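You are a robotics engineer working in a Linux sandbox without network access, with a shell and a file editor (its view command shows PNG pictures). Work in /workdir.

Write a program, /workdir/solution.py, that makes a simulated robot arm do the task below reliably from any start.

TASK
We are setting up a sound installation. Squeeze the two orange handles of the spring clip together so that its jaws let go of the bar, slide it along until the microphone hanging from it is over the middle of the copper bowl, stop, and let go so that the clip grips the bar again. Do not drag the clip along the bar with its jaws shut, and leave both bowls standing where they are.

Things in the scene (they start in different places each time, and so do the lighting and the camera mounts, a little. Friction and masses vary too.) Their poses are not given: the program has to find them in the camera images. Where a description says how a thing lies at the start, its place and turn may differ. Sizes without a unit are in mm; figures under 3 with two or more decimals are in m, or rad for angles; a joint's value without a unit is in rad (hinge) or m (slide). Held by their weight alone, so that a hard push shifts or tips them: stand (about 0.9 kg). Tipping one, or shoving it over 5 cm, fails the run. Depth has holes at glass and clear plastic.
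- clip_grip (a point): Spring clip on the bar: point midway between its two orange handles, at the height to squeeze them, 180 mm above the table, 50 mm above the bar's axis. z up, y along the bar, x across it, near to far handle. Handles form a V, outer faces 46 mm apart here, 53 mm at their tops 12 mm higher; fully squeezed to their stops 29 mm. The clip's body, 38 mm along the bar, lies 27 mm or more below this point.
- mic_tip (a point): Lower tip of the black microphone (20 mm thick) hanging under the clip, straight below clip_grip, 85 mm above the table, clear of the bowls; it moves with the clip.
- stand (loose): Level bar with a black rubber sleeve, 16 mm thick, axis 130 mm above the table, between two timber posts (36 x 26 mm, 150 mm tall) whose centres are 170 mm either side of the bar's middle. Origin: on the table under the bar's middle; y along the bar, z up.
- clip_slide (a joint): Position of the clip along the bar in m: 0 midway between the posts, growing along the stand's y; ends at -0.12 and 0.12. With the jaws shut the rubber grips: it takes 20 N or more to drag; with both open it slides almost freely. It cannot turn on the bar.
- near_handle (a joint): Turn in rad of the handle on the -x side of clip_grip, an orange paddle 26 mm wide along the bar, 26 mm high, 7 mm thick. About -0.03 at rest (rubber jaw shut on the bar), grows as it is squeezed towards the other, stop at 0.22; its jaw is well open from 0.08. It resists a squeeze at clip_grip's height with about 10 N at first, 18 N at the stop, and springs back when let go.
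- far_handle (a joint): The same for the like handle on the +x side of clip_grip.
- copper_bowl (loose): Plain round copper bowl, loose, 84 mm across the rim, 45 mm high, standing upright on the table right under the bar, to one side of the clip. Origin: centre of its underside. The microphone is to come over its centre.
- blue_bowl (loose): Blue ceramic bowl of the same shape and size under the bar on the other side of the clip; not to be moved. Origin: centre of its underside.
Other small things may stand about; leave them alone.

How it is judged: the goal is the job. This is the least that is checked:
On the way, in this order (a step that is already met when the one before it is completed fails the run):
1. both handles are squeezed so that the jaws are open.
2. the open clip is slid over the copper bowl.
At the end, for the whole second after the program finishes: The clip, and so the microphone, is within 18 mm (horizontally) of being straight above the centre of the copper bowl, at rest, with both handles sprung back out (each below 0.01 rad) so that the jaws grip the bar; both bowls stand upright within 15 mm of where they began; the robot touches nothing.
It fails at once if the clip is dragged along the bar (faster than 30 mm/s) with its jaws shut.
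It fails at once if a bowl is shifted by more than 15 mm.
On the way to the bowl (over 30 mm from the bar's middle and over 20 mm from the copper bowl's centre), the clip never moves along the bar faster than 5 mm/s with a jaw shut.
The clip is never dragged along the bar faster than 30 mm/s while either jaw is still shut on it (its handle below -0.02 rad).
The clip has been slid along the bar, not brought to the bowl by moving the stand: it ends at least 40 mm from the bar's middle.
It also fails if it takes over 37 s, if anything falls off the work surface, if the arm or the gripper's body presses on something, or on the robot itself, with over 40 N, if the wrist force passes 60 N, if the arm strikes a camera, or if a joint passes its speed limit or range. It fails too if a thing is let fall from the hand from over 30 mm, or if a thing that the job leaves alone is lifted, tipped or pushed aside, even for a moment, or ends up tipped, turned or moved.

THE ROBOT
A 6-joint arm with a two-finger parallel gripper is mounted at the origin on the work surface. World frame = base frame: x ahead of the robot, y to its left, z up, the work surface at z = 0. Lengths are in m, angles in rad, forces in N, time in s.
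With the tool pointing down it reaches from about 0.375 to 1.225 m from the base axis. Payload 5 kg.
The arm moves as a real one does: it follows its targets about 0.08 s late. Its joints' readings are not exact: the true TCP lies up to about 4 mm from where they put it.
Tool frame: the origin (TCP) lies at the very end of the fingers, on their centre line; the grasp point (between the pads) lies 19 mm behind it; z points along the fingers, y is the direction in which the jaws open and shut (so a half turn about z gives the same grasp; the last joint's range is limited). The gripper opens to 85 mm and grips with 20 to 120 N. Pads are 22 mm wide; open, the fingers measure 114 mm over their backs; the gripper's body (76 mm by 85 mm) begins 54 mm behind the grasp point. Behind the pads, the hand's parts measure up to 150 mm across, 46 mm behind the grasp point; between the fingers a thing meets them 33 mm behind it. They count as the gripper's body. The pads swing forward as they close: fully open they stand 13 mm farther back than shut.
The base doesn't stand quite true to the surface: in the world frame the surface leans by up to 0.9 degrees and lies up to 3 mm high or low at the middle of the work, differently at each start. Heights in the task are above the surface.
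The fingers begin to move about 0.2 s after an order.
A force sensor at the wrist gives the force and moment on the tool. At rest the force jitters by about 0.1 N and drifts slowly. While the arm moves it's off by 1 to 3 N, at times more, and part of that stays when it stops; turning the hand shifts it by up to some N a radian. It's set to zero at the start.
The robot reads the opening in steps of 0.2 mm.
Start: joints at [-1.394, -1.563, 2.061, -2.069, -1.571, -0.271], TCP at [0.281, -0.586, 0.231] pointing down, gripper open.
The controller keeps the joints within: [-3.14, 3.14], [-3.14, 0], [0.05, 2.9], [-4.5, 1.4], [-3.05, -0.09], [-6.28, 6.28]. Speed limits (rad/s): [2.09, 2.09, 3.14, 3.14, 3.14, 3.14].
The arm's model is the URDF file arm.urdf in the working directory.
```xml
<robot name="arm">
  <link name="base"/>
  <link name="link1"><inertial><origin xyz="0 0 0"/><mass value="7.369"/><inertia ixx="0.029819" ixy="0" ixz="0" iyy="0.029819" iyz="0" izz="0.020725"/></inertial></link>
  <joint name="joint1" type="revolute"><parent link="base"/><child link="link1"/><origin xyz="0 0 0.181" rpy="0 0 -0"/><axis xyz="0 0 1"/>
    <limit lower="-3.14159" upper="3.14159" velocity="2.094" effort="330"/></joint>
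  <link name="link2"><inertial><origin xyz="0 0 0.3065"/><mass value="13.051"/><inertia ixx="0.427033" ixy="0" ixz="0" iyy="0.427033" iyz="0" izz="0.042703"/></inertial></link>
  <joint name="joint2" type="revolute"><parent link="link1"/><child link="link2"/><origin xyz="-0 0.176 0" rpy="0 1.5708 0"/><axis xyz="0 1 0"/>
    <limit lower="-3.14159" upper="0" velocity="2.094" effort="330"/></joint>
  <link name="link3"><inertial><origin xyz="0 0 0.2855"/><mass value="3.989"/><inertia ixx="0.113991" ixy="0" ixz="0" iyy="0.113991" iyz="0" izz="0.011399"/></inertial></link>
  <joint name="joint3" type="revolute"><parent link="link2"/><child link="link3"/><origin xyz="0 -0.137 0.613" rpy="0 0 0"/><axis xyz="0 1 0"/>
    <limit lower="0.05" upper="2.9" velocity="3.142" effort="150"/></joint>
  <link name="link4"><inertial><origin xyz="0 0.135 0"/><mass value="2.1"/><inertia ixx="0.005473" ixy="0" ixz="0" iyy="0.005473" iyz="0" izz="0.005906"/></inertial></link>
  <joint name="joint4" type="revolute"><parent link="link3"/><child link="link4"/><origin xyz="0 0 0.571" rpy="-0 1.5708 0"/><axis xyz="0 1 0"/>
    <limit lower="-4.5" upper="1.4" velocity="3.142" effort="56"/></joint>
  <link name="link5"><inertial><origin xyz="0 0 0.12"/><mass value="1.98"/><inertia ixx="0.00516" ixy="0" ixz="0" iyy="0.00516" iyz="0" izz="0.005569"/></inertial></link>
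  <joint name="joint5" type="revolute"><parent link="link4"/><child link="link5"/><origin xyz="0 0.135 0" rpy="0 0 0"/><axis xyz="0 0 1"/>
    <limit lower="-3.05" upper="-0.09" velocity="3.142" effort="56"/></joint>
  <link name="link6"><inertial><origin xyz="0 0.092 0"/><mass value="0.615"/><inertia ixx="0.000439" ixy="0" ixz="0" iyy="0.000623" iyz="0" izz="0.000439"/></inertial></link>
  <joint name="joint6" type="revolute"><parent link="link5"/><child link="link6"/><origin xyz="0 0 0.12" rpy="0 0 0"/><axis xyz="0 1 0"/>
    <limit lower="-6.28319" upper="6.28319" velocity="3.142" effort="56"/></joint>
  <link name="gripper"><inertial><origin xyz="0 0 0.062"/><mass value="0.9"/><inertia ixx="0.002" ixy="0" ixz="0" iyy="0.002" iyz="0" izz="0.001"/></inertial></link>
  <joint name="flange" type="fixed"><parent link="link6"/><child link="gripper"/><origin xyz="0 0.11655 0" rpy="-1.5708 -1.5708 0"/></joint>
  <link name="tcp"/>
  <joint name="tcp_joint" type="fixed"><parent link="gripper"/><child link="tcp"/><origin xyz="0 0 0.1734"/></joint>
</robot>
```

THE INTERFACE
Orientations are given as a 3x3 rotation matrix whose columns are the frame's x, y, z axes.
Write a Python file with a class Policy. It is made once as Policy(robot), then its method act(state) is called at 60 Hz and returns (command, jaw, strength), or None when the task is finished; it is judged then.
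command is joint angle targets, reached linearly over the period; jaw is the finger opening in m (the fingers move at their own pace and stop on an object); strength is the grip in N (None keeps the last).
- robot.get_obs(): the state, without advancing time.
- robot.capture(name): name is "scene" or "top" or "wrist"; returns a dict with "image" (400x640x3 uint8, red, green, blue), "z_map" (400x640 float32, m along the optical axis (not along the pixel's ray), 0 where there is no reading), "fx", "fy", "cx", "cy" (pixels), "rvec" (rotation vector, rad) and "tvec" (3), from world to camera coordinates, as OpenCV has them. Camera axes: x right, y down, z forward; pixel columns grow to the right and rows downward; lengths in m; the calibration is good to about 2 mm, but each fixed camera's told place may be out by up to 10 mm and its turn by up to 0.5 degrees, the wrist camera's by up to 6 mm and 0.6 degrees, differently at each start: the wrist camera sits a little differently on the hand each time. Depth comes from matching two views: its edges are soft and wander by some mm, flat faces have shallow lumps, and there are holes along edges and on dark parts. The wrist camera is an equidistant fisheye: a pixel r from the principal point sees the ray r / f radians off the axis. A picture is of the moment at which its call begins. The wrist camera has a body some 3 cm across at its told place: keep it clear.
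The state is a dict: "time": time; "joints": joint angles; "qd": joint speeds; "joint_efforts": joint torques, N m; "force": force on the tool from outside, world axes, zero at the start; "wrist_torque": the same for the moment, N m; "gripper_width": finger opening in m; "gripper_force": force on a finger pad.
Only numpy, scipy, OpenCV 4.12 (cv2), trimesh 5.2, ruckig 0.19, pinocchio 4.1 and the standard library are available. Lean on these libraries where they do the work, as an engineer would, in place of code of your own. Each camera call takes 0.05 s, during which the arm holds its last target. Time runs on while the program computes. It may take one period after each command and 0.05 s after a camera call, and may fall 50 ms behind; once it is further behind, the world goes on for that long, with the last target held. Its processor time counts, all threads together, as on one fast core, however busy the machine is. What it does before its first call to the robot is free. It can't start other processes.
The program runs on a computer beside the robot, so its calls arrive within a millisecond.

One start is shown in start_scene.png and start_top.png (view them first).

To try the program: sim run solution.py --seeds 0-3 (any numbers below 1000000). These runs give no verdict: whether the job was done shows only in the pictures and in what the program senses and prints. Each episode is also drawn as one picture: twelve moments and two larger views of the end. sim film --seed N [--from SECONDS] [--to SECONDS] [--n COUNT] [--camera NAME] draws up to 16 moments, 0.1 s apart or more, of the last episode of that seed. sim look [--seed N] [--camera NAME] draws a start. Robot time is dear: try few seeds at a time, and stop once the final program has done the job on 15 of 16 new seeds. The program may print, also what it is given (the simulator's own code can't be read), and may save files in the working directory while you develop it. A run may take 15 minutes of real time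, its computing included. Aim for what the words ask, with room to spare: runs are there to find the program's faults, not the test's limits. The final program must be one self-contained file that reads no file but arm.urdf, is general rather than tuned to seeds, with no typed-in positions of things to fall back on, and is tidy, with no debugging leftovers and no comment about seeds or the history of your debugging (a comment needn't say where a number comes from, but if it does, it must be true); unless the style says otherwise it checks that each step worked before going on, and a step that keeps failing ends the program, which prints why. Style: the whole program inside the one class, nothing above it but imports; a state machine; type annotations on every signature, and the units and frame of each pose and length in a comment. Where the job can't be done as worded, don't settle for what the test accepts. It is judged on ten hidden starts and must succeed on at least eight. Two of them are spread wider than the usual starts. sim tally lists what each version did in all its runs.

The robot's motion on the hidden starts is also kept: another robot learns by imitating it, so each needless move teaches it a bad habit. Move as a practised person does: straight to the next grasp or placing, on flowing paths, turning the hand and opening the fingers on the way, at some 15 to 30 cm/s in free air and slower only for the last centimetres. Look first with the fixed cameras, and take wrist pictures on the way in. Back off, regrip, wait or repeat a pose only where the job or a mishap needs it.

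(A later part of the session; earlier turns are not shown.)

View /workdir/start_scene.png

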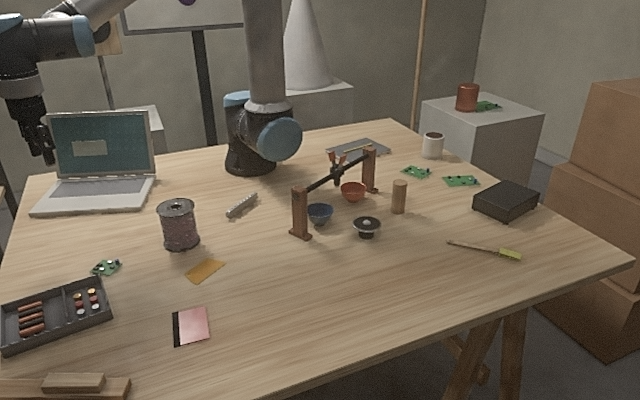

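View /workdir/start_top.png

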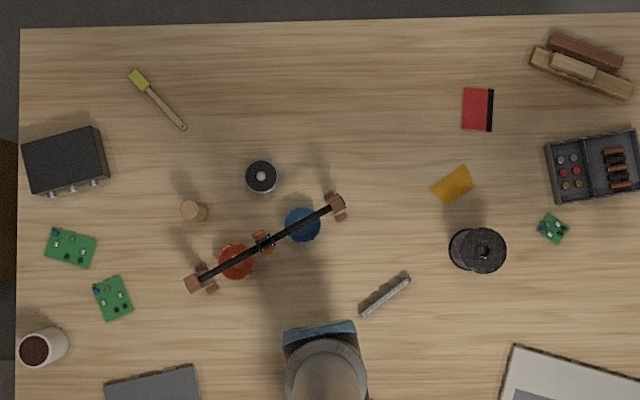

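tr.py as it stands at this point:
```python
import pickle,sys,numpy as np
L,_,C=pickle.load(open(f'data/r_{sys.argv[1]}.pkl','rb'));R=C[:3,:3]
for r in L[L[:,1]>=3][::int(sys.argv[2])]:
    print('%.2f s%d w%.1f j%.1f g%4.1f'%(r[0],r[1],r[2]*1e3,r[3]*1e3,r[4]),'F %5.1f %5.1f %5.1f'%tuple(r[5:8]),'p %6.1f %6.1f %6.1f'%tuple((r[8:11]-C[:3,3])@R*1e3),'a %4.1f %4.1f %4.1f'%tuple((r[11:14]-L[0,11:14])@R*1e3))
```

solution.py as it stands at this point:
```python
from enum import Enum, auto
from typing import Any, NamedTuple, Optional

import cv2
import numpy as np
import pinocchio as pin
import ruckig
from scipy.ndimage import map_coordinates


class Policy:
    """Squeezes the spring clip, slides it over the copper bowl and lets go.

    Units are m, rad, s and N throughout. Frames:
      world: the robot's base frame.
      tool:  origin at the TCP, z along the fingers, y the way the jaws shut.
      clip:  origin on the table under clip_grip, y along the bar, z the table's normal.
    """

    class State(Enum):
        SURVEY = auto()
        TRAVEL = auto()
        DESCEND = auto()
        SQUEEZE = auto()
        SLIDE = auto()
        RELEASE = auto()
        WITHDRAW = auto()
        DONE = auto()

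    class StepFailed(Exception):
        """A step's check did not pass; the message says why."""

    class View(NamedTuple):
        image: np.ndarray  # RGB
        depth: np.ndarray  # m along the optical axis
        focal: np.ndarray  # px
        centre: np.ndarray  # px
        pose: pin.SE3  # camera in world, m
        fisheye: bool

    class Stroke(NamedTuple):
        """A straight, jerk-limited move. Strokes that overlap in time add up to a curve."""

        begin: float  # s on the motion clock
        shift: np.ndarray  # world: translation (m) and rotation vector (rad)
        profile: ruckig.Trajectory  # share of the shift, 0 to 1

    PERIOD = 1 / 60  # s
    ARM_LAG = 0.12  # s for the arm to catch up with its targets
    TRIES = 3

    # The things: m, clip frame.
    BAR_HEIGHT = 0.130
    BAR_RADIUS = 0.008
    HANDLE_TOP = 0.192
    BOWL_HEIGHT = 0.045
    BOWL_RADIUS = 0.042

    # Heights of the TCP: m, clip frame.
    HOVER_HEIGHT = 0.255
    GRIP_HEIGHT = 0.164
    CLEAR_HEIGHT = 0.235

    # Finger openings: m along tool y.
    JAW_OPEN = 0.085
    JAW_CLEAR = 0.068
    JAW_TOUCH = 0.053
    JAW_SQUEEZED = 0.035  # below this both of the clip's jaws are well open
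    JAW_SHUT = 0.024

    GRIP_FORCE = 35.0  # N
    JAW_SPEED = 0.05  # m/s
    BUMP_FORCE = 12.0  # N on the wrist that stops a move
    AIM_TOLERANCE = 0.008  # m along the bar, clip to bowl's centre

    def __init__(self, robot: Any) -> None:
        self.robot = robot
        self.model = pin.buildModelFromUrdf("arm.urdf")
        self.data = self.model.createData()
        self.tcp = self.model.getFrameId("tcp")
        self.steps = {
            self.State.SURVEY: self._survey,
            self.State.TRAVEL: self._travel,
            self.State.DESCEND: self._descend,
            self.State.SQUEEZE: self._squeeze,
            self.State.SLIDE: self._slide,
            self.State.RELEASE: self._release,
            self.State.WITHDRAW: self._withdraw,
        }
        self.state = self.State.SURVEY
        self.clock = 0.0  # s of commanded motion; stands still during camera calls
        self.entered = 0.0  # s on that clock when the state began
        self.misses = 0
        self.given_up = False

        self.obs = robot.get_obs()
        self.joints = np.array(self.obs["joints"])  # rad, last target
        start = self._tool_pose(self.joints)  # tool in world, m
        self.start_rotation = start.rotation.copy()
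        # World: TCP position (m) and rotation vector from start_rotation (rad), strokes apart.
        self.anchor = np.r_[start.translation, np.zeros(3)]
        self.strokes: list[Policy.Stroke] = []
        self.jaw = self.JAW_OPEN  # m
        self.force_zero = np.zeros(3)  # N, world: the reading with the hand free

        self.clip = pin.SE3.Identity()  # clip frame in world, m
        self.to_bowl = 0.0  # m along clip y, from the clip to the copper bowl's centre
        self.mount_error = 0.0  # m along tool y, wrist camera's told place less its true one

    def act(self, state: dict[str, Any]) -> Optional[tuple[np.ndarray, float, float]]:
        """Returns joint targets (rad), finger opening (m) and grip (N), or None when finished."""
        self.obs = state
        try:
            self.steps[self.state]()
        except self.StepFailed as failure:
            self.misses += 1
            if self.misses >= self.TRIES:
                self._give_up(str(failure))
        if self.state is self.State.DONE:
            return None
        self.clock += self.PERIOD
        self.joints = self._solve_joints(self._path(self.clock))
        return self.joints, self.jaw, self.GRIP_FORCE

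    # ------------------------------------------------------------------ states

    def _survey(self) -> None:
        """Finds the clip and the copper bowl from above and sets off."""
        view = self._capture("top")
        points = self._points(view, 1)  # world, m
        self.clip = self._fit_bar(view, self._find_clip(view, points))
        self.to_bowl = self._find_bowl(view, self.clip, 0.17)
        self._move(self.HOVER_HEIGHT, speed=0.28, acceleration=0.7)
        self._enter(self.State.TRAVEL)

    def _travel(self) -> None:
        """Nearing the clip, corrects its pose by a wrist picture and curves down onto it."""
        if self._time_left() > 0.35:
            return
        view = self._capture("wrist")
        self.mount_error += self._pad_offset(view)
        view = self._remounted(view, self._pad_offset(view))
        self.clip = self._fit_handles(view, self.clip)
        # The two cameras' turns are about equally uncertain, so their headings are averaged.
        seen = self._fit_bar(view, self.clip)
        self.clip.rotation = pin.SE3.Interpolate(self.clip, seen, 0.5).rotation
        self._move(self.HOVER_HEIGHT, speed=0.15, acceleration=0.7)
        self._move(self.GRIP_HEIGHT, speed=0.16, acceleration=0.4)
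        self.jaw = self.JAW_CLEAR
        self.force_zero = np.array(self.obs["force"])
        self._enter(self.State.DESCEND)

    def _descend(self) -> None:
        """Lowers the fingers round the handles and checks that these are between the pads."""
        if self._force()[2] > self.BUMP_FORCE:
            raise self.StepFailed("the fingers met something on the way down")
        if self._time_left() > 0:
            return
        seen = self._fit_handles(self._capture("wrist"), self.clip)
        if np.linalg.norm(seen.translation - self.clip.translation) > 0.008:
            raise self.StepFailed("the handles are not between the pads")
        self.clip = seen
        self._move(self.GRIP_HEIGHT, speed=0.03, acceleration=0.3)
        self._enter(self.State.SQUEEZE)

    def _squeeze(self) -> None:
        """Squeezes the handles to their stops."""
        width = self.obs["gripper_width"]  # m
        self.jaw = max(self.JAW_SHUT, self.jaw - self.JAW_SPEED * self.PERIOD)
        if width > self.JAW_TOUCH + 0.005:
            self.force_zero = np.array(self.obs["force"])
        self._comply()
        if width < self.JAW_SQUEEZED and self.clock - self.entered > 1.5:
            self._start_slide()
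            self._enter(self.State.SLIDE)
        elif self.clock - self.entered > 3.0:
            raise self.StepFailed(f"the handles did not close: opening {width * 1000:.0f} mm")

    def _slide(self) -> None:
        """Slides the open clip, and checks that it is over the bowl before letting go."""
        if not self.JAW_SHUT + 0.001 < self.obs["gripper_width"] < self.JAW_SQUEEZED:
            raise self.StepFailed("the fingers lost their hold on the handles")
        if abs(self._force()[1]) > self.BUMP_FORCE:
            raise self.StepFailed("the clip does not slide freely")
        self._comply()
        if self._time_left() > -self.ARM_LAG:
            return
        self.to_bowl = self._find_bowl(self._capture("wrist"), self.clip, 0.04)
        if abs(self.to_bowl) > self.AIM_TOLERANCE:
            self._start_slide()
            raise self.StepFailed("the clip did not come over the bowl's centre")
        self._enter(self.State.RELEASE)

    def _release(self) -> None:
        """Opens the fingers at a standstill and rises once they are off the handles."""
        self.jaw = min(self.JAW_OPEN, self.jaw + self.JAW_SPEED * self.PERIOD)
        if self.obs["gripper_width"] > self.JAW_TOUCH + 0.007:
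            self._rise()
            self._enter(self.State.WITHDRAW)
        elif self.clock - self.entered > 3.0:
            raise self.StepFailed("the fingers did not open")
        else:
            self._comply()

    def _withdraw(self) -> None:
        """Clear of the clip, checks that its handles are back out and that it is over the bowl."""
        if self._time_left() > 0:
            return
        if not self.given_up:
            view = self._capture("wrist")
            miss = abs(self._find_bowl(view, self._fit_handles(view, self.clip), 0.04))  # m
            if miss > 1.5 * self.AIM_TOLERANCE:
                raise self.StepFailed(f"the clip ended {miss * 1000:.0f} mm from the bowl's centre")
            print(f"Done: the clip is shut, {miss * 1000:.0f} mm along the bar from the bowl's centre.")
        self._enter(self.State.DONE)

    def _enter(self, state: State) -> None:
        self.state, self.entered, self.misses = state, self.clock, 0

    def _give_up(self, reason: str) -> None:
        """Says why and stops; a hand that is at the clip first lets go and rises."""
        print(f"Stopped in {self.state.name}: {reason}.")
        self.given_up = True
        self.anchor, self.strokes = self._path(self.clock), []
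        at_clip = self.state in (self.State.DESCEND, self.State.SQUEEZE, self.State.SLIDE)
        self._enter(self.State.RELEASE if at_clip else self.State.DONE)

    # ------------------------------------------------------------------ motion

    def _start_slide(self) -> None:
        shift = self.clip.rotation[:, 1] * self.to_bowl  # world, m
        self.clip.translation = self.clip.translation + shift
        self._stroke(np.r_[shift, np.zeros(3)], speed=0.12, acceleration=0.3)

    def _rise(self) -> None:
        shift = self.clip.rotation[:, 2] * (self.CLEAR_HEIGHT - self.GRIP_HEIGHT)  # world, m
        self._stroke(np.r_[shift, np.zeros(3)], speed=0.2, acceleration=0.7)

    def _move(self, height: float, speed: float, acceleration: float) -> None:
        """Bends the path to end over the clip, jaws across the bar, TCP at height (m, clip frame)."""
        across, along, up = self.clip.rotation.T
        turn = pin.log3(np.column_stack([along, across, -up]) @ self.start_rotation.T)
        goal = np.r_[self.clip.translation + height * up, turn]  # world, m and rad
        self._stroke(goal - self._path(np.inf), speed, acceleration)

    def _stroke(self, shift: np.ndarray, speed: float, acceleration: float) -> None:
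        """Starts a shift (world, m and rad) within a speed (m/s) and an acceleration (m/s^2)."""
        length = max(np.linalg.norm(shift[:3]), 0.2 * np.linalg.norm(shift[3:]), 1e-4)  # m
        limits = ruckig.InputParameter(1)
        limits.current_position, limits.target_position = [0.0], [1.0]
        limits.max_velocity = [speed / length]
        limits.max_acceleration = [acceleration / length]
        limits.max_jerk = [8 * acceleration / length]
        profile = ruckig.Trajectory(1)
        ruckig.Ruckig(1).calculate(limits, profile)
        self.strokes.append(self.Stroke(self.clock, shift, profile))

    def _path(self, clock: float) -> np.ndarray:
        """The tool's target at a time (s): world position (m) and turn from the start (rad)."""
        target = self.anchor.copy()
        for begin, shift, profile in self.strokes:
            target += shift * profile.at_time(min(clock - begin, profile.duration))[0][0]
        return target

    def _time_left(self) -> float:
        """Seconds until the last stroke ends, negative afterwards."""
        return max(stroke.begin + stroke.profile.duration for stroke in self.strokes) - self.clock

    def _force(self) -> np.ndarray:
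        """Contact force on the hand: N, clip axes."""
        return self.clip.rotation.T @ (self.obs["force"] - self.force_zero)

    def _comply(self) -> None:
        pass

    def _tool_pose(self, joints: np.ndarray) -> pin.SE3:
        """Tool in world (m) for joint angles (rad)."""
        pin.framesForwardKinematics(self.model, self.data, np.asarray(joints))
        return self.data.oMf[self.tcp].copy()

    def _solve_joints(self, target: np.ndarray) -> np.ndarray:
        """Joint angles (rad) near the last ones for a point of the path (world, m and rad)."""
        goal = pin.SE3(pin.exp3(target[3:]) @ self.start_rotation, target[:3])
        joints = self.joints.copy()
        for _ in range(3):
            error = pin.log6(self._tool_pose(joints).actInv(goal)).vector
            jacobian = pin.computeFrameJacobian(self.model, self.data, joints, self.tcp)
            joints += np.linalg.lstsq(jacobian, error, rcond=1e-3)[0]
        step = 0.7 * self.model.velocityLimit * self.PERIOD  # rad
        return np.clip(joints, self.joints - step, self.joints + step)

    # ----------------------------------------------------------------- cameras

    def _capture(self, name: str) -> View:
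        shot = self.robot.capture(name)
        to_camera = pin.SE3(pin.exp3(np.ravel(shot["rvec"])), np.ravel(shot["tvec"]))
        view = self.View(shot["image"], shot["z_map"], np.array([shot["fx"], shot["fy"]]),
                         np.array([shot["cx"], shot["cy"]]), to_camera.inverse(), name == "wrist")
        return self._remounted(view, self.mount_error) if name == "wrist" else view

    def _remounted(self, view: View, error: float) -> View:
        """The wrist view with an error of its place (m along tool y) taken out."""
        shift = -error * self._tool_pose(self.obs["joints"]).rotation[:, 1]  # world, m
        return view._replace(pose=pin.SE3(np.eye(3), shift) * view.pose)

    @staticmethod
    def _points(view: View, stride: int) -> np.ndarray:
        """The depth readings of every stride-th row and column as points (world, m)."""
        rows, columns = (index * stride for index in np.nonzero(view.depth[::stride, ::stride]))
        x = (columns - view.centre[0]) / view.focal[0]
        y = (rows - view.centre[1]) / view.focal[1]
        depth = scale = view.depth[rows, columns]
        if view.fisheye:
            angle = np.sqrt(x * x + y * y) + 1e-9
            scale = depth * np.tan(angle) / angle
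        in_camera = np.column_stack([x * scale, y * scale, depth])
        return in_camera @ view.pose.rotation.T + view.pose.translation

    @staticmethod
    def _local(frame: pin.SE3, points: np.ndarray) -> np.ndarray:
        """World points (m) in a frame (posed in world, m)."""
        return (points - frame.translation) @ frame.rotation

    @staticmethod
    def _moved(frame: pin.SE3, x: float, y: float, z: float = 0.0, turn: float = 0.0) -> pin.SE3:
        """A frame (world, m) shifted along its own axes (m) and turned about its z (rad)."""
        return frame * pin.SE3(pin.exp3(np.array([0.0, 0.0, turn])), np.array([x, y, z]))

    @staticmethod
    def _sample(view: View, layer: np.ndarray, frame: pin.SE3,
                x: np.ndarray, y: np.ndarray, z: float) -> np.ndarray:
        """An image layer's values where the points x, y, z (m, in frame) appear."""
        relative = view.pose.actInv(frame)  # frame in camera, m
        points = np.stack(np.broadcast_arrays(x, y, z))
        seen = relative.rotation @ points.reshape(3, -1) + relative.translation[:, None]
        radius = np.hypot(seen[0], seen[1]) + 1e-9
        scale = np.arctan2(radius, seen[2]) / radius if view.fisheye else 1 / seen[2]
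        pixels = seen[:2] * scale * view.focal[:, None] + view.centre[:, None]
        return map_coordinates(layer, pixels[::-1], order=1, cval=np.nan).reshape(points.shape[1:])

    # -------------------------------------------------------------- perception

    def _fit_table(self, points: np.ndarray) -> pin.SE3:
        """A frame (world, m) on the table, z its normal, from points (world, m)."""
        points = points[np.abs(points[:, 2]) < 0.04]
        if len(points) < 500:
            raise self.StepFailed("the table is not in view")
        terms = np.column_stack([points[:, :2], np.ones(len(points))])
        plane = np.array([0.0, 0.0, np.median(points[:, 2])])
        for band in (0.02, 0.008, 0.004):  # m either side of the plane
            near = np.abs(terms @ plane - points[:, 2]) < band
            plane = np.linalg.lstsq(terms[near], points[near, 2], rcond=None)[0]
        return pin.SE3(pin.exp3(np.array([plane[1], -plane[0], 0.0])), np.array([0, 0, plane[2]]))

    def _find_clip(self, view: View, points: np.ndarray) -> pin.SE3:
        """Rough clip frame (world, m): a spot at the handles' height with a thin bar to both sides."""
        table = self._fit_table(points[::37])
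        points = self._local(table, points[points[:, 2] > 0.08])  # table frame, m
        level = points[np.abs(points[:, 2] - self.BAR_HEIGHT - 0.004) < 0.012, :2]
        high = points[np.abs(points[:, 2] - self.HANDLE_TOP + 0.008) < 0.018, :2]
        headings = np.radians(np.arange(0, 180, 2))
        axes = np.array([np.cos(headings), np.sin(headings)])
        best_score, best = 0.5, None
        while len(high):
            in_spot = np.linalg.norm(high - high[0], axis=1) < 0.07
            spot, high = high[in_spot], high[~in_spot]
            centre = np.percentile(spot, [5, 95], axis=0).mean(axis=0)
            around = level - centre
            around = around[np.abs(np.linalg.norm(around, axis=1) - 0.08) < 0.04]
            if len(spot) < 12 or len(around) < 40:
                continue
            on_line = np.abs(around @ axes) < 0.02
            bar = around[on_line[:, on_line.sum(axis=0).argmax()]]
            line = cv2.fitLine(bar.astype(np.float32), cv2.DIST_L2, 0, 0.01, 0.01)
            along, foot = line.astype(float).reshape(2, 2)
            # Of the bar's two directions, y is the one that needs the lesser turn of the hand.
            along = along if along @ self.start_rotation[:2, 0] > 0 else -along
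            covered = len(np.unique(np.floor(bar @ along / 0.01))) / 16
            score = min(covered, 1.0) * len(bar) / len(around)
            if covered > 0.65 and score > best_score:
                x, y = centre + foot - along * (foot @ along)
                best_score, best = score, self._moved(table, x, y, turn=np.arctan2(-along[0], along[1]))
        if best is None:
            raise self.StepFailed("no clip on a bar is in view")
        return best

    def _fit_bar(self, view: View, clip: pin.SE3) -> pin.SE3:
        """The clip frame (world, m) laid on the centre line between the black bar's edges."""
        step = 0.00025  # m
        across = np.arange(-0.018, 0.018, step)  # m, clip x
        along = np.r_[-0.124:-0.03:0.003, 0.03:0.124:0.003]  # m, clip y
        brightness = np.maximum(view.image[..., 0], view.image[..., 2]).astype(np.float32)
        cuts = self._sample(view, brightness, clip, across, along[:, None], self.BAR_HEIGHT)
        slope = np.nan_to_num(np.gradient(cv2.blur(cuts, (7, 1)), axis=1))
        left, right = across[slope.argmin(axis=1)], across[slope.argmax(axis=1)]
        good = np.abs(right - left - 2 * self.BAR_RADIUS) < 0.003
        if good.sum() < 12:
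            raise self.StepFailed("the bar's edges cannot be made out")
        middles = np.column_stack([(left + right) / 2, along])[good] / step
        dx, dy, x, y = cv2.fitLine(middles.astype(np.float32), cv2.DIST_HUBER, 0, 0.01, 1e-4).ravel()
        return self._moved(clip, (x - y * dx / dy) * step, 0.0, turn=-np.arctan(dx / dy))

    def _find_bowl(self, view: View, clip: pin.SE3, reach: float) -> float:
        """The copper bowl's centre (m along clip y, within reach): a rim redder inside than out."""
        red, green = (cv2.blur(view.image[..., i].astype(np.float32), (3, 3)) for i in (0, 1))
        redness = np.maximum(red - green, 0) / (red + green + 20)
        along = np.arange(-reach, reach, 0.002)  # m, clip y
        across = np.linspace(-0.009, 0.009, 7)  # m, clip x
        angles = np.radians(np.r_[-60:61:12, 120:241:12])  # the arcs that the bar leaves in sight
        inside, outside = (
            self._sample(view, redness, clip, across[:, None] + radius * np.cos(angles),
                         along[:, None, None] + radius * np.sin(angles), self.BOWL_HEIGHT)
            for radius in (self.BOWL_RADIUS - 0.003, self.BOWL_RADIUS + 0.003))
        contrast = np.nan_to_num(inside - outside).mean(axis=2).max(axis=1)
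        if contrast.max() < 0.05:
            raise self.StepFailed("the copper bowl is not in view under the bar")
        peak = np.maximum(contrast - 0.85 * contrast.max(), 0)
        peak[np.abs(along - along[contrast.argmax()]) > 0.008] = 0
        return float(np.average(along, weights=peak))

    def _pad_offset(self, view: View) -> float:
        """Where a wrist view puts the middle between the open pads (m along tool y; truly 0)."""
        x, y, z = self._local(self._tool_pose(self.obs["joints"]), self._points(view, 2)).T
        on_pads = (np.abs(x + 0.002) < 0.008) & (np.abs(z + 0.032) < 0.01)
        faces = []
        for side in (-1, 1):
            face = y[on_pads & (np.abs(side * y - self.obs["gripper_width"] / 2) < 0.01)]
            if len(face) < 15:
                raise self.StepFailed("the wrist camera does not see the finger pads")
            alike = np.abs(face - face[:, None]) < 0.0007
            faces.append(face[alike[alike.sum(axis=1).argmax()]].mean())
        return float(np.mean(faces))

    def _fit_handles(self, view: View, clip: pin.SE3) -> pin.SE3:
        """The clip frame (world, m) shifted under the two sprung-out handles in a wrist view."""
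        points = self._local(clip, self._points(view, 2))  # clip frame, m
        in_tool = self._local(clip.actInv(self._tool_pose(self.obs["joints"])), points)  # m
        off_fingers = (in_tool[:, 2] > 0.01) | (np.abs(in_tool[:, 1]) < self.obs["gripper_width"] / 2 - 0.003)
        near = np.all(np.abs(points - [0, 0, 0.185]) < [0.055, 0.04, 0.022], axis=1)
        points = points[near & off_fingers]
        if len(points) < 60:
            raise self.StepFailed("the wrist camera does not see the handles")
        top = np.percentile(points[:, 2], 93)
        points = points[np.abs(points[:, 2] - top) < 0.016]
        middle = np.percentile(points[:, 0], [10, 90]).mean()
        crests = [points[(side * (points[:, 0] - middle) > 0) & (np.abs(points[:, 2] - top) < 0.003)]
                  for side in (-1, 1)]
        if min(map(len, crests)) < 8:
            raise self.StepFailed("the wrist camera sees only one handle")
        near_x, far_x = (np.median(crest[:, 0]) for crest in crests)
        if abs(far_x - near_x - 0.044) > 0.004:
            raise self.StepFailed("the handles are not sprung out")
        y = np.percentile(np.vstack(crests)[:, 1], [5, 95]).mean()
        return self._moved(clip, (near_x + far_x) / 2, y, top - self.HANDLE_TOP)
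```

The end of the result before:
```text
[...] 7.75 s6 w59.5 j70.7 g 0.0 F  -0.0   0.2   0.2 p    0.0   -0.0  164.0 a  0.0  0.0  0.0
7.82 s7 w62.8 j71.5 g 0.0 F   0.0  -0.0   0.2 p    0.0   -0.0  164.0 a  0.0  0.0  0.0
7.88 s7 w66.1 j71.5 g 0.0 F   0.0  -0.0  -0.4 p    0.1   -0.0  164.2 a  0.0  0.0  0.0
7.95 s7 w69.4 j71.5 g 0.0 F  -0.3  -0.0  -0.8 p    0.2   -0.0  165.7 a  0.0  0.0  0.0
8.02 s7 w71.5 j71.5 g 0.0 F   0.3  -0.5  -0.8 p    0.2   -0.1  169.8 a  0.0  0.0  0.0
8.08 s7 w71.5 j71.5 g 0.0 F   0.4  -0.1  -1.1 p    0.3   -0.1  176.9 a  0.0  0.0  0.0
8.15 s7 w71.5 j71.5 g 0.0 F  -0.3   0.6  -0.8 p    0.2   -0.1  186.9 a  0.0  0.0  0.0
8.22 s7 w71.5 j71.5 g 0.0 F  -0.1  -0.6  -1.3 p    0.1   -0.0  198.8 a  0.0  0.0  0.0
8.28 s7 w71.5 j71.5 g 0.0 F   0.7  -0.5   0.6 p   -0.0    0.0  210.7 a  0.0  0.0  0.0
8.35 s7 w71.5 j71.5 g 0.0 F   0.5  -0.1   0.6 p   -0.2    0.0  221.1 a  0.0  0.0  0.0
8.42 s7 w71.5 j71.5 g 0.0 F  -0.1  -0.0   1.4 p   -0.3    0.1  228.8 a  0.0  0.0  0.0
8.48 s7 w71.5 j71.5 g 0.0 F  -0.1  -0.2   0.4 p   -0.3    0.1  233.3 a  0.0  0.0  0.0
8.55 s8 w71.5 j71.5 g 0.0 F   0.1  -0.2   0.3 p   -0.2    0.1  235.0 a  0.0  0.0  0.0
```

```bash
cd /workdir; cat > ed.py <<'E'
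s=open('solution.py').read()
def R(a,b):
    global s
    assert s.count(a)==1,a
    s=s.replace(a,b)
R("from enum","from collections import deque\nfrom enum")
R("ARM_LAG = 0.12 ","ARM_LAG = 0.1 ")
R("    JAW_SHUT = 0.024\n","    JAW_AT_STOPS = 0.029\n    JAW_SHUT = 0.024\n")
R("""        self.force_zero = np.zeros(3)""","""        self.openings: deque[tuple[float, float]] = deque(maxlen=5)  # latest times (s), widths (m)
        self.lift = 0.0  # m along clip z, how far the hand has risen with the squeeze
        self.give = np.zeros(3)  # m, clip axes, how far the hand has yielded to force
        self.force_zero = np.zeros(3)""")
R("""        self.obs = state
""","""        self.obs = state
        self.openings.append((state["time"], state["gripper_width"]))
""")
R("""        self.mount_error += self._pad_offset(view)
        view = self._remounted(view, self._pad_offset(view))
""","""        offset = self._pad_offset(view)  # m along tool y
        self.mount_error += offset
        view = self._remounted(view, offset)
""")
R("""        if self._time_left() > 0:
            return
        seen =""","""        if self._time_left() < self.FINGER_LAG:
            self.jaw -= self.JAW_SPEED * self.PERIOD
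        if self._time_left() > 0.05:
            return
        seen =""")
R("    TRIES = 3","    FINGER_LAG = 0.2  # s from an order until the fingers move\n    TRIES = 3")
R("""        if width > self.JAW_TOUCH + 0.005:
            self.force_zero = np.array(self.obs["force"])
        self._comply()
        if width < self.JAW_SQUEEZED and self.clock - self.entered > 1.5:
""","""        if width > self.JAW_TOUCH + 0.005:
            self.force_zero += 0.3 * (self.obs["force"] - self.force_zero)
        else:
            self._comply(dead_band=0.5)
        if self._holding() and abs(self._opening_rate()) < 0.1 * self.JAW_SPEED:
""")
R("the handles did not close: opening","the handles are not held squeezed, opening")
R("""not self.JAW_SHUT + 0.001 < self.obs["gripper_width"] < self.JAW_SQUEEZED:""","not self._holding():")
R("""        self._comply()
        if self._time_left()""","""        self._comply(dead_band=1.5)
        if self._time_left()""")
R("            self._comply()\n","            self._comply(dead_band=1.0)\n")
R("""        self._enter(self.State.RELEASE)
""","""        self.jaw = self.obs["gripper_width"]
        self._enter(self.State.RELEASE)
""")
R('''    def _comply(self) -> None:
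        pass
''','''    def _holding(self) -> bool:
        """Whether the pads are on the handles and keep the clip's jaws open."""
        squeezed = self.JAW_SHUT + 0.001 < self.obs["gripper_width"] < self.JAW_SQUEEZED
        return squeezed and self.obs["gripper_force"] > 8.0

    def _opening_rate(self) -> float:
        """How fast the fingers are opening: m/s along tool y."""
        (then, before), (now, width) = self.openings[0], self.openings[-1]
        return (width - before) / max(now - then, self.PERIOD)

    def _comply(self, dead_band: float) -> None:
        """Keeps the hand from loading the loose stand; forces within dead_band (N) are ignored.

        In a squeeze the pads swing down and the handles' tops swing up, so the hand has to rise
        by the sum of both arcs, and sink again in the release. It also yields across the bar and
        vertically, leaning lightly on the stand so as never to lift it.
        """
        coming = self.obs["gripper_width"] + self.ARM_LAG * self._opening_rate()  # m
        squeeze = self.JAW_TOUCH - np.clip(coming, self.JAW_AT_STOPS, self.JAW_TOUCH)  # m
        lift = 0.36 * squeeze - 5.0 * squeeze ** 2  # m, the arcs as one parabola
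        excess = self._force() - [0.0, 0.0, self.LEAN_FORCE]
        excess -= np.clip(excess, -dead_band, dead_band)
        give = np.clip(self.give + np.multiply(self.ADMITTANCE, excess) * self.PERIOD, -0.005, 0.005)
        self.anchor[:3] += self.clip.rotation @ (give - self.give + [0.0, 0.0, lift - self.lift])
        self.lift, self.give = lift, give
''')
R("    BUMP_FORCE","    LEAN_FORCE = 2.0  # N down on the stand while the clip is held\n    ADMITTANCE = (0.001, 0.0, 0.00035)  # m/s per N, clip axes\n    BUMP_FORCE")
open('solution.py','w').write(s)
E
python3 ed.py; cat solution.py wrap.txt > dev.py; sim run dev.py --seeds 0-3; python3 tr.py 5e9d27 3 | tail -n +20
```

```text
seed 0: ran (8.95 s)
  peaks (forces smoothed over 0.04 s; joint_speed as a share of its limit): {'wrist_N': 9.53, 'joint_speed': 0.29}
  printed:
    Done: the clip is shut, 2 mm along the bar from the bowl's centre.
    4eef5a mount 1.4 [0.637 0.061 0.006] bar 0.9 -0.28deg | bowl -73.0 | H[7.2 0.  3.1] | bar -1.0 1.00deg | H[0.3 0.  0.5] | bowl -1.0 | H[-0.5  0.1  0.1] | bowl -1.8
    sq [-1.1 -0.1 -0.7]..[ 2.7  0.5 10.1] ; sl [-1.6 -0.2  3.4]..[0.4 2.2 5.7] ; rel [-1.6 -0.5 -1.9]..[0.  0.3 3.9] w 28.6
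seed 1: ran (9.15 s)
  peaks (forces smoothed over 0.04 s; joint_speed as a share of its limit): {'wrist_N': 9.49, 'joint_speed': 0.28}
  printed:
    Done: the clip is shut, 3 mm along the bar from the bowl's centre.
    5e9d27 mount -4.6 [ 0.563 -0.009  0.001] bar -0.4 -0.04deg | bowl 71.5 | H[-3.8 12.8  7.4] | bar -1.5 0.46deg | H[-0.8 -0.1  0.2] | bowl -2.3 | H[0.6 0.  0.7] | bowl -3.1
    sq [-0.7 -0.5 -1.4]..[ 2.7  0.4 10.2] ; sl [-1.3 -1.8  3.8]..[2.  0.1 7.1] ; rel [-1.2 -0.7 -2.4]..[0.7 0.4 4. ] w 28.6
seed 2: ran (8.85 s)
  peaks (forces smoothed over 0.04 s; joint_speed as a share of its limit): {'wrist_N': 9.82, 'joint_speed': 0.24}
  printed:
    Done: the clip is shut, 3 mm along the bar from the bowl's centre.
    8449b7 mount 0.2 [ 0.591 -0.191 -0.003] bar 0.8 0.47deg | bowl 94.1 | H[  9.9   0.4 -11.6] | bar -0.4 0.27deg | H[-1.2 -0.5  0.3] | bowl -2.2 | H[0.5 0.2 0.5] | bowl -3.3
    sq [-0.8 -0.7 -0.5]..[ 3.3  0.8 10.6] ; sl [-1.9 -2.   2.9]..[1.5 0.1 6.6] ; rel [-1.8 -0.8 -1.9]..[0.3 0.4 4.2] w 28.6
seed 3: ran (9.05 s)
  peaks (forces smoothed over 0.04 s; joint_speed as a share of its limit): {'wrist_N': 9.75, 'joint_speed': 0.31}
  printed:
    Done: the clip is shut, 3 mm along the bar from the bowl's centre.
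    94706e mount -0.4 [ 0.439  0.095 -0.001] bar 0.4 -0.70deg | bowl -110.8 | H[ 1.1 -5.3 -5.6] | bar -1.3 0.46deg | H[-0.8 -0.5  0.4] | bowl -2.5 | H[-0.2  0.1  0.1] | bowl -3.3
    sq [-1.6 -0.5 -1.3]..[ 2.7  1.3 10.3] ; sl [-1.8 -0.4  3.1]..[0.4 1.7 5.9] ; rel [-2.  -0.4 -2.6]..[0.2 0.6 4.2] w 28.6
seed 0 drawn, picture: /workdir/pics/film_22_0.png
seed 1 drawn, picture: /workdir/pics/film_22_1.png
seed 2 drawn, picture: /workdir/pics/film_22_2.png
seed 3 drawn, picture: /workdir/pics/film_22_3.png
4 run
3.80 s3 w68.0 j64.7 g 0.0 F  -0.3   0.5  -1.5 p    1.0  -71.4  168.5 a  0.0  0.0  0.0
3.85 s3 w68.0 j62.2 g 0.0 F  -0.0   0.2  -1.7 p    1.0  -71.4  166.0 a  0.0  0.0  0.0
3.90 s4 w68.0 j59.7 g 0.0 F   0.4   0.4  -1.4 p    1.0  -71.4  164.5 a  0.0  0.0  0.0
4.00 s4 w65.9 j57.2 g 0.0 F   0.1   0.1  -0.3 p    0.9  -71.4  163.8 a  0.0  0.0  0.0
4.05 s4 w63.4 j54.7 g 0.0 F   0.1  -0.0  -0.1 p    0.8  -71.4  163.8 a  0.0  0.0  0.0
4.10 s4 w61.0 j52.2 g 0.0 F   0.1   0.0  -0.2 p    0.6  -71.4  163.8 a  0.0  0.0  0.0
4.15 s4 w60.6 j49.7 g 0.0 F  -0.1   0.1   0.0 p    0.3  -71.4  163.9 a  0.0  0.0  0.0
4.20 s4 w58.3 j47.2 g 0.0 F  -0.0   0.1  -0.0 p    0.1  -71.4  164.0 a  0.0  0.0  0.0
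4.25 s4 w55.8 j44.7 g 0.0 F   0.0   0.1  -0.2 p    0.0  -71.5  164.0 a -0.0  0.0  0.7
4.30 s4 w53.4 j42.2 g 0.0 F   0.1  -0.1  -0.3 p    0.1  -71.5  164.3 a  0.0  0.0  1.5
4.35 s4 w50.9 j39.7 g 4.6 F  -0.1  -0.2  -0.3 p    0.0  -71.5  164.9 a -0.0  0.0  2.2
4.40 s4 w48.6 j37.2 g 8.8 F   0.7  -0.3   1.0 p   -0.0  -71.5  165.7 a -0.0  0.0  2.7
4.45 s4 w46.1 j34.7 g 9.9 F   1.6  -0.2   4.1 p   -0.1  -71.4  166.5 a  0.0  0.0  3.5
4.50 s4 w43.7 j32.2 g10.5 F   1.8  -0.4   5.2 p   -0.2  -71.4  167.2 a  0.1  0.0  4.1
4.55 s4 w41.2 j29.7 g11.0 F   1.6  -0.3   5.0 p   -0.1  -71.4  167.9 a  0.2  0.0  4.6
4.60 s4 w38.5 j27.2 g11.5 F   1.5  -0.2   5.4 p   -0.1  -71.4  168.6 a  0.2  0.0  5.2
4.65 s4 w36.0 j24.7 g12.0 F   1.5   0.1   5.3 p   -0.1  -71.4  169.2 a  0.3  0.0  5.6
4.70 s4 w33.6 j24.0 g12.5 F   1.5   0.1   5.1 p   -0.0  -71.4  169.7 a  0.3  0.0  5.9
4.75 s4 w31.1 j24.0 g13.1 F   1.4  -0.3   6.7 p   -0.0  -71.4  170.1 a  0.4  0.0  6.0
4.80 s4 w28.8 j24.0 g28.3 F   2.7  -0.5  10.2 p   -0.1  -71.4  170.4 a  0.4  0.0  6.1
4.85 s4 w28.6 j24.0 g34.8 F   0.9  -0.2   6.6 p   -0.0  -71.4  170.5 a  0.5  0.0  6.2
4.90 s5 w28.6 j24.0 g34.7 F  -0.6   0.1   4.4 p    0.1  -71.4  170.6 a  0.5  0.0  6.2
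4.95 s5 w28.6 j24.0 g34.7 F  -1.0  -0.0   3.9 p    0.1  -71.4  170.6 a  0.5  0.0  6.2
5.00 s5 w28.6 j24.0 g34.7 F  -0.9  -0.4   4.0 p    0.1  -71.2  170.6 a  0.5  0.0  6.2
5.05 s5 w28.6 j24.0 g34.7 F  -0.8  -0.8   4.0 p    0.2  -70.6  170.6 a  0.5  0.0  6.2
5.10 s5 w28.6 j24.0 g34.7 F  -1.1  -1.3   3.9 p    0.2  -69.4  170.6 a  0.5  0.0  6.2
5.15 s5 w28.6 j24.0 g34.7 F  -1.0  -1.0   4.4 p    0.2  -67.5  170.6 a  0.5  0.0  6.2
5.20 s5 w28.6 j24.0 g34.7 F  -0.7  -1.3   4.4 p    0.2  -64.8  170.6 a  0.5  0.0  6.2
5.25 s5 w28.6 j24.0 g34.7 F  -0.6  -1.5   3.8 p    0.2  -61.3  170.6 a  0.5  0.0  6.3
5.30 s5 w28.6 j24.0 g34.7 F  -0.3  -0.9   5.1 p    0.2  -57.1  170.7 a  0.5  0.0  6.3
5.35 s5 w28.6 j24.0 g34.8 F   0.1  -0.5   5.4 p    0.2  -52.2  170.7 a  0.5  0.0  6.3
5.40 s5 w28.6 j24.0 g34.8 F   0.5  -0.6   5.4 p    0.1  -46.7  170.7 a  0.5  0.0  6.3
5.45 s5 w28.6 j24.0 g34.8 F   0.5  -0.9   5.9 p    0.2  -40.8  170.8 a  0.5  0.0  6.4
5.50 s5 w28.6 j24.0 g34.8 F   1.2  -0.4   6.5 p    0.2  -34.8  170.8 a  0.5  0.0  6.4
5.55 s5 w28.6 j24.0 g34.8 F   0.8  -0.5   6.9 p    0.2  -28.8  170.8 a  0.5  0.0  6.5
5.60 s5 w28.6 j24.0 g34.8 F   1.6  -1.0   6.1 p    0.2  -23.0  170.9 a  0.5  0.0  6.5
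5.65 s5 w28.6 j24.0 g34.8 F   1.2  -0.4   5.8 p    0.2  -17.7  170.9 a  0.5  0.0  6.6
5.70 s5 w28.6 j24.0 g34.8 F   1.9  -0.1   5.8 p    0.2  -12.9  171.0 a  0.5  0.0  6.6
5.75 s5 w28.6 j24.0 g34.8 F   1.5  -1.0   5.8 p    0.2   -8.9  171.0 a  0.5  0.0  6.7
5.80 s5 w28.6 j24.0 g34.8 F   1.3  -0.2   5.5 p    0.3   -5.7  171.0 a  0.5  0.0  6.7
5.85 s5 w28.6 j24.0 g34.7 F   1.3  -0.1   5.3 p    0.3   -3.2  171.0 a  0.5  0.0  6.7
5.90 s5 w28.6 j24.0 g34.7 F   1.4  -0.3   5.0 p    0.3   -1.5  171.1 a  0.5  0.0  6.8
5.95 s5 w28.6 j24.0 g34.7 F   1.2  -0.3   4.5 p    0.3   -0.5  171.1 a  0.5  0.0  6.8
6.00 s5 w28.6 j24.0 g34.7 F   1.2  -0.1   4.4 p    0.3   -0.0  171.1 a  0.5  0.0  6.8
6.05 s5 w28.6 j24.0 g34.7 F   0.6  -0.5   4.1 p    0.3    0.1  171.1 a  0.5  0.0  6.8
6.10 s6 w28.6 j28.6 g34.6 F   0.6  -0.5   4.0 p    0.3    0.1  171.1 a  0.5  0.0  6.8
6.20 s6 w28.6 j31.1 g34.6 F   0.4  -0.3   3.7 p    0.3    0.1  171.1 a  0.5  0.0  6.8
6.25 s6 w28.6 j33.6 g34.6 F   0.3  -0.2   3.5 p    0.3    0.1  171.1 a  0.5  0.0  6.8
6.30 s6 w28.6 j36.1 g34.6 F   0.2  -0.1   3.3 p    0.3    0.1  171.1 a  0.5  0.0  6.8
6.35 s6 w28.6 j38.6 g34.6 F   0.2   0.0   3.1 p    0.3    0.1  171.1 a  0.5  0.0  6.9
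6.40 s6 w30.1 j41.1 g13.0 F   0.1   0.1  -1.6 p    0.4    0.1  171.0 a  0.5  0.0  6.4
6.45 s6 w32.5 j43.6 g12.0 F   0.1   0.1  -1.7 p    0.6   -0.0  170.6 a  0.5  0.0  5.4
6.50 s6 w35.0 j46.1 g11.9 F   0.3  -0.2   3.3 p    0.5    0.0  170.0 a  0.5  0.0  4.9
6.55 s6 w37.5 j48.6 g11.5 F   0.6  -0.7   3.8 p    0.4    0.0  169.4 a  0.5  0.0  4.3
6.60 s6 w40.0 j51.1 g10.8 F   0.5  -0.5   2.6 p    0.4    0.0  168.8 a  0.5  0.0  3.6
6.65 s6 w42.4 j53.6 g10.2 F   0.2  -0.2   1.8 p    0.4    0.0  168.2 a  0.5  0.0  2.9
6.70 s6 w44.9 j56.1 g 9.5 F   0.1   0.3   0.9 p    0.5    0.0  167.4 a  0.5  0.0  2.1
6.75 s6 w47.4 j58.6 g 8.8 F  -0.8   0.1  -0.1 p    0.5    0.0  166.7 a  0.5  0.0  1.3
6.80 s6 w49.9 j61.1 g 6.0 F  -1.0  -0.0  -0.7 p    0.5    0.0  165.8 a  0.5  0.0  1.0
6.85 s6 w52.3 j63.6 g 0.4 F  -0.7  -0.1  -1.3 p    0.6   -0.0  165.2 a  0.5  0.0  0.9
6.90 s6 w55.0 j66.1 g 0.0 F   0.1  -0.1  -0.1 p    0.6   -0.0  164.9 a  0.5  0.0  0.9
6.95 s6 w57.5 j68.6 g 0.0 F  -0.0  -0.2  -0.1 p    0.6   -0.0  164.9 a  0.5  0.0  0.9
7.00 s6 w59.9 j71.1 g 0.0 F   0.0  -0.2   0.1 p    0.5   -0.0  164.9 a  0.5  0.0  0.9
7.05 s7 w62.4 j72.0 g 0.0 F  -0.1  -0.0  -0.1 p    0.5   -0.0  164.9 a  0.5  0.0  0.9
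7.10 s7 w64.9 j72.0 g 0.0 F  -0.0  -0.1  -0.1 p    0.5   -0.0  164.9 a  0.5  0.0  0.9
7.15 s7 w67.4 j72.0 g 0.0 F   0.1  -0.3  -0.4 p    0.6   -0.0  165.3 a  0.5  0.0  0.9
7.20 s7 w69.8 j72.0 g 0.0 F   0.4  -0.1  -1.1 p    0.7   -0.0  166.6 a  0.5  0.0  0.9
7.25 s7 w71.9 j72.0 g 0.0 F   0.2   0.1  -1.4 p    0.8   -0.1  169.3 a  0.5  0.0  0.9
7.30 s7 w71.9 j72.0 g 0.0 F   0.2   0.7  -1.7 p    0.8   -0.1  173.8 a  0.5  0.0  0.9
7.35 s7 w71.9 j72.0 g 0.0 F   1.0   0.4  -1.0 p    0.8   -0.1  180.1 a  0.5  0.0  0.9
7.40 s7 w71.9 j72.0 g 0.0 F   0.2   0.5  -0.8 p    0.8   -0.1  187.8 a  0.5  0.0  0.9
7.45 s7 w71.9 j72.0 g 0.0 F  -0.3  -0.1   0.5 p    0.7   -0.0  196.6 a  0.5  0.0  0.9
7.50 s7 w71.9 j72.0 g 0.0 F   0.1   0.4   0.7 p    0.6   -0.0  205.7 a  0.5  0.0  0.9
7.55 s7 w71.9 j72.0 g 0.0 F   0.4   0.6   0.5 p    0.4    0.0  214.4 a  0.5  0.0  0.9
7.60 s7 w71.9 j72.0 g 0.0 F   0.1  -0.0   0.6 p    0.4    0.0  222.0 a  0.5  0.0  0.9
7.65 s7 w71.9 j72.0 g 0.0 F   0.3   0.5   1.0 p    0.3    0.1  228.1 a  0.5  0.0  0.9
7.70 s7 w71.9 j72.0 g 0.0 F   0.1   0.3   1.0 p    0.3    0.1  232.3 a  0.5  0.0  0.9
7.75 s7 w71.9 j72.0 g 0.0 F   0.2   0.5   1.2 p    0.3    0.1  234.8 a  0.5  0.0  0.9
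7.80 s8 w71.9 j72.0 g 0.0 F   0.2   0.1   0.8 p    0.3    0.1  235.9 a  0.5  0.0  0.9
```

View /workdir/pics/film_22_3.png

```bash
cd /workdir; cat > off.py <<'E'
import pickle,numpy as np,time,glob,pinocchio as pin
src=open('solution.py').read().replace("            if covered >","            DBG.append((len(spot),len(around),round(covered,2),round(score,2)))\n            if covered >").replace("        if contrast.max() <","        DBG.append(('c',round(float(contrast.max()),2)))\n        if contrast.max() <").replace("        if good.sum()","        DBG.append(('g',int(good.sum())))\n        if good.sum()").replace("        if abs(far_x","        DBG.append(('sep',round(float(far_x-near_x)*1e3,1),min(map(len,crests))))\n        if abs(far_x").replace("            if len(face)","            DBG.append(('pad',len(face)))\n            if len(face)")
DBG=[];exec(src)
class R:
    def __init__(s,d,g=1): s.d=d;s.g=g
    def get_obs(s): return s.d['state']
    def capture(s,n): c=dict(s.d[n]);c['image']=np.clip(c['image']*np.array(s.g),0,255).astype('u1');return c
import sys
if 't' in sys.argv:
  for i in range(12):
    d=pickle.load(open(f'data/s{i}.pkl','rb'));o=[]
    for g in (.45,1.6,(1.15,1,.85),(.85,1,1.15),1):
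        DBG.clear();p=Policy(R(d,g));t=time.time();p._survey();o.append(round(p.to_bowl*1e3,1))
    print(i,o,DBG,'%.3f'%(time.time()-t))
d=pickle.load(open(f'data/s0.pkl','rb'))
for f in glob.glob('data/r_*'):
    L,S,C=pickle.load(open(f,'rb'));p=Policy(R(d));DBG.clear()
    for n,st,im,z,fo,ce,T,clip,obs,me in S:
        v=p.View(im,z,fo,ce,pin.SE3(T),n=='wrist');p.obs=obs;c=pin.SE3(clip)
        if st=='SURVEY': p._find_bowl(v,p._fit_bar(v,p._find_clip(v,p._points(v,1))),.17)
        if st=='TRAVEL': p._pad_offset(v);p._fit_bar(v,p._fit_handles(v,c))
        if st in('DESCEND','WITHDRAW'): p._fit_handles(v,c)
        if st in('SLIDE','WITHDRAW'): p._find_bowl(v,c,.04)
    print(f[7:13],len(S),str(DBG).replace("'",""))
E
python3 off.py t
```

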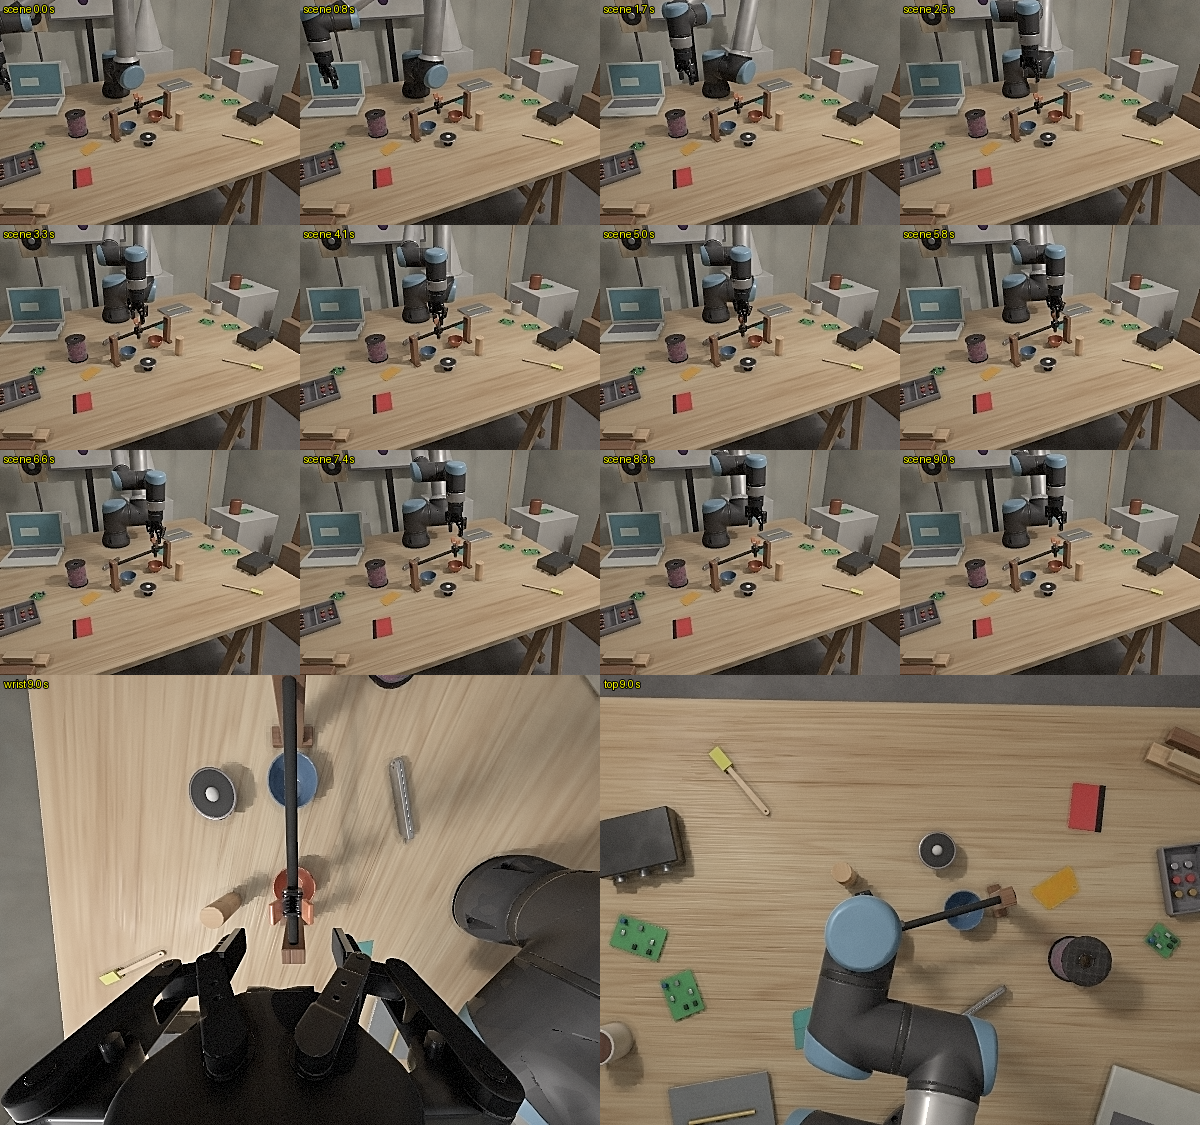

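```text
0 [-73.1, -73.0, -73.0, -73.0, -73.0] [(97, 318, 1.12, 1.0), ('g', 56), ('c', 0.12)] 0.025
1 [71.4, 71.5, 71.5, 71.5, 71.5] [(84, 257, 1.06, 1.0), ('g', 58), ('c', 0.12)] 0.023
2 [94.0, 94.1, 94.0, 94.1, 94.1] [(83, 304, 1.0, 1.0), ('g', 42), ('c', 0.11)] 0.024
3 [-110.9, -110.8, -110.8, -110.8, -110.8] [(83, 323, 1.0, 1.0), ('g', 40), ('c', 0.12)] 0.021
4 [-87.9, -87.7, -87.8, -87.8, -87.8] [(77, 283, 1.06, 1.0), ('g', 55), ('c', 0.12)] 0.020
5 [-108.7, -108.4, -108.5, -108.3, -108.4] [(86, 312, 1.0, 1.0), ('g', 58), ('c', 0.12)] 0.021
6 [135.3, 135.3, 135.4, 135.2, 135.3] [(91, 330, 1.0, 1.0), ('g', 43), ('c', 0.08)] 0.019
7 [84.7, 84.7, 84.7, 84.7, 84.7] [(94, 302, 1.0, 1.0), ('g', 45), ('c', 0.12)] 0.022
8 [-63.3, -63.5, -63.4, -63.5, -63.4] [(95, 298, 1.0, 1.0), ('g', 59), ('c', 0.12)] 0.020
9 [103.4, 104.4, 104.4, 104.4, 104.4] [(72, 266, 1.0, 1.0), ('g', 50), ('c', 0.11)] 0.019
10 [-91.8, -91.6, -91.6, -91.6, -91.6] [(93, 328, 1.06, 1.0), ('g', 53), ('c', 0.09)] 0.022
11 [-97.1, -97.1, -97.1, -97.2, -97.1] [(89, 270, 1.06, 1.0), ('g', 62), ('c', 0.13)] 0.019
94706e 5 [(83, 323, 1.0, 1.0), (g, 40), (c, 0.12), (pad, 111), (pad, 91), (sep, 42.7, 49), (g, 45), (sep, 42.2, 156), (c, 0.13), (sep, 42.7, 73), (c, 0.12)]
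8449b7 5 [(83, 304, 1.0, 1.0), (g, 42), (c, 0.11), (pad, 135), (pad, 141), (sep, 43.1, 49), (g, 40), (sep, 42.2, 161), (c, 0.13), (sep, 42.3, 75), (c, 0.12)]
5e9d27 5 [(84, 257, 1.06, 1.0), (g, 58), (c, 0.12), (pad, 144), (pad, 141), (sep, 42.7, 59), (g, 47), (sep, 42.3, 163), (c, 0.1), (sep, 42.4, 71), (c, 0.09)]
4eef5a 5 [(97, 318, 1.12, 1.0), (g, 56), (c, 0.12), (pad, 148), (pad, 103), (sep, 42.4, 46), (g, 36), (sep, 42.3, 162), (c, 0.14), (sep, 42.6, 71), (c, 0.12)]
```

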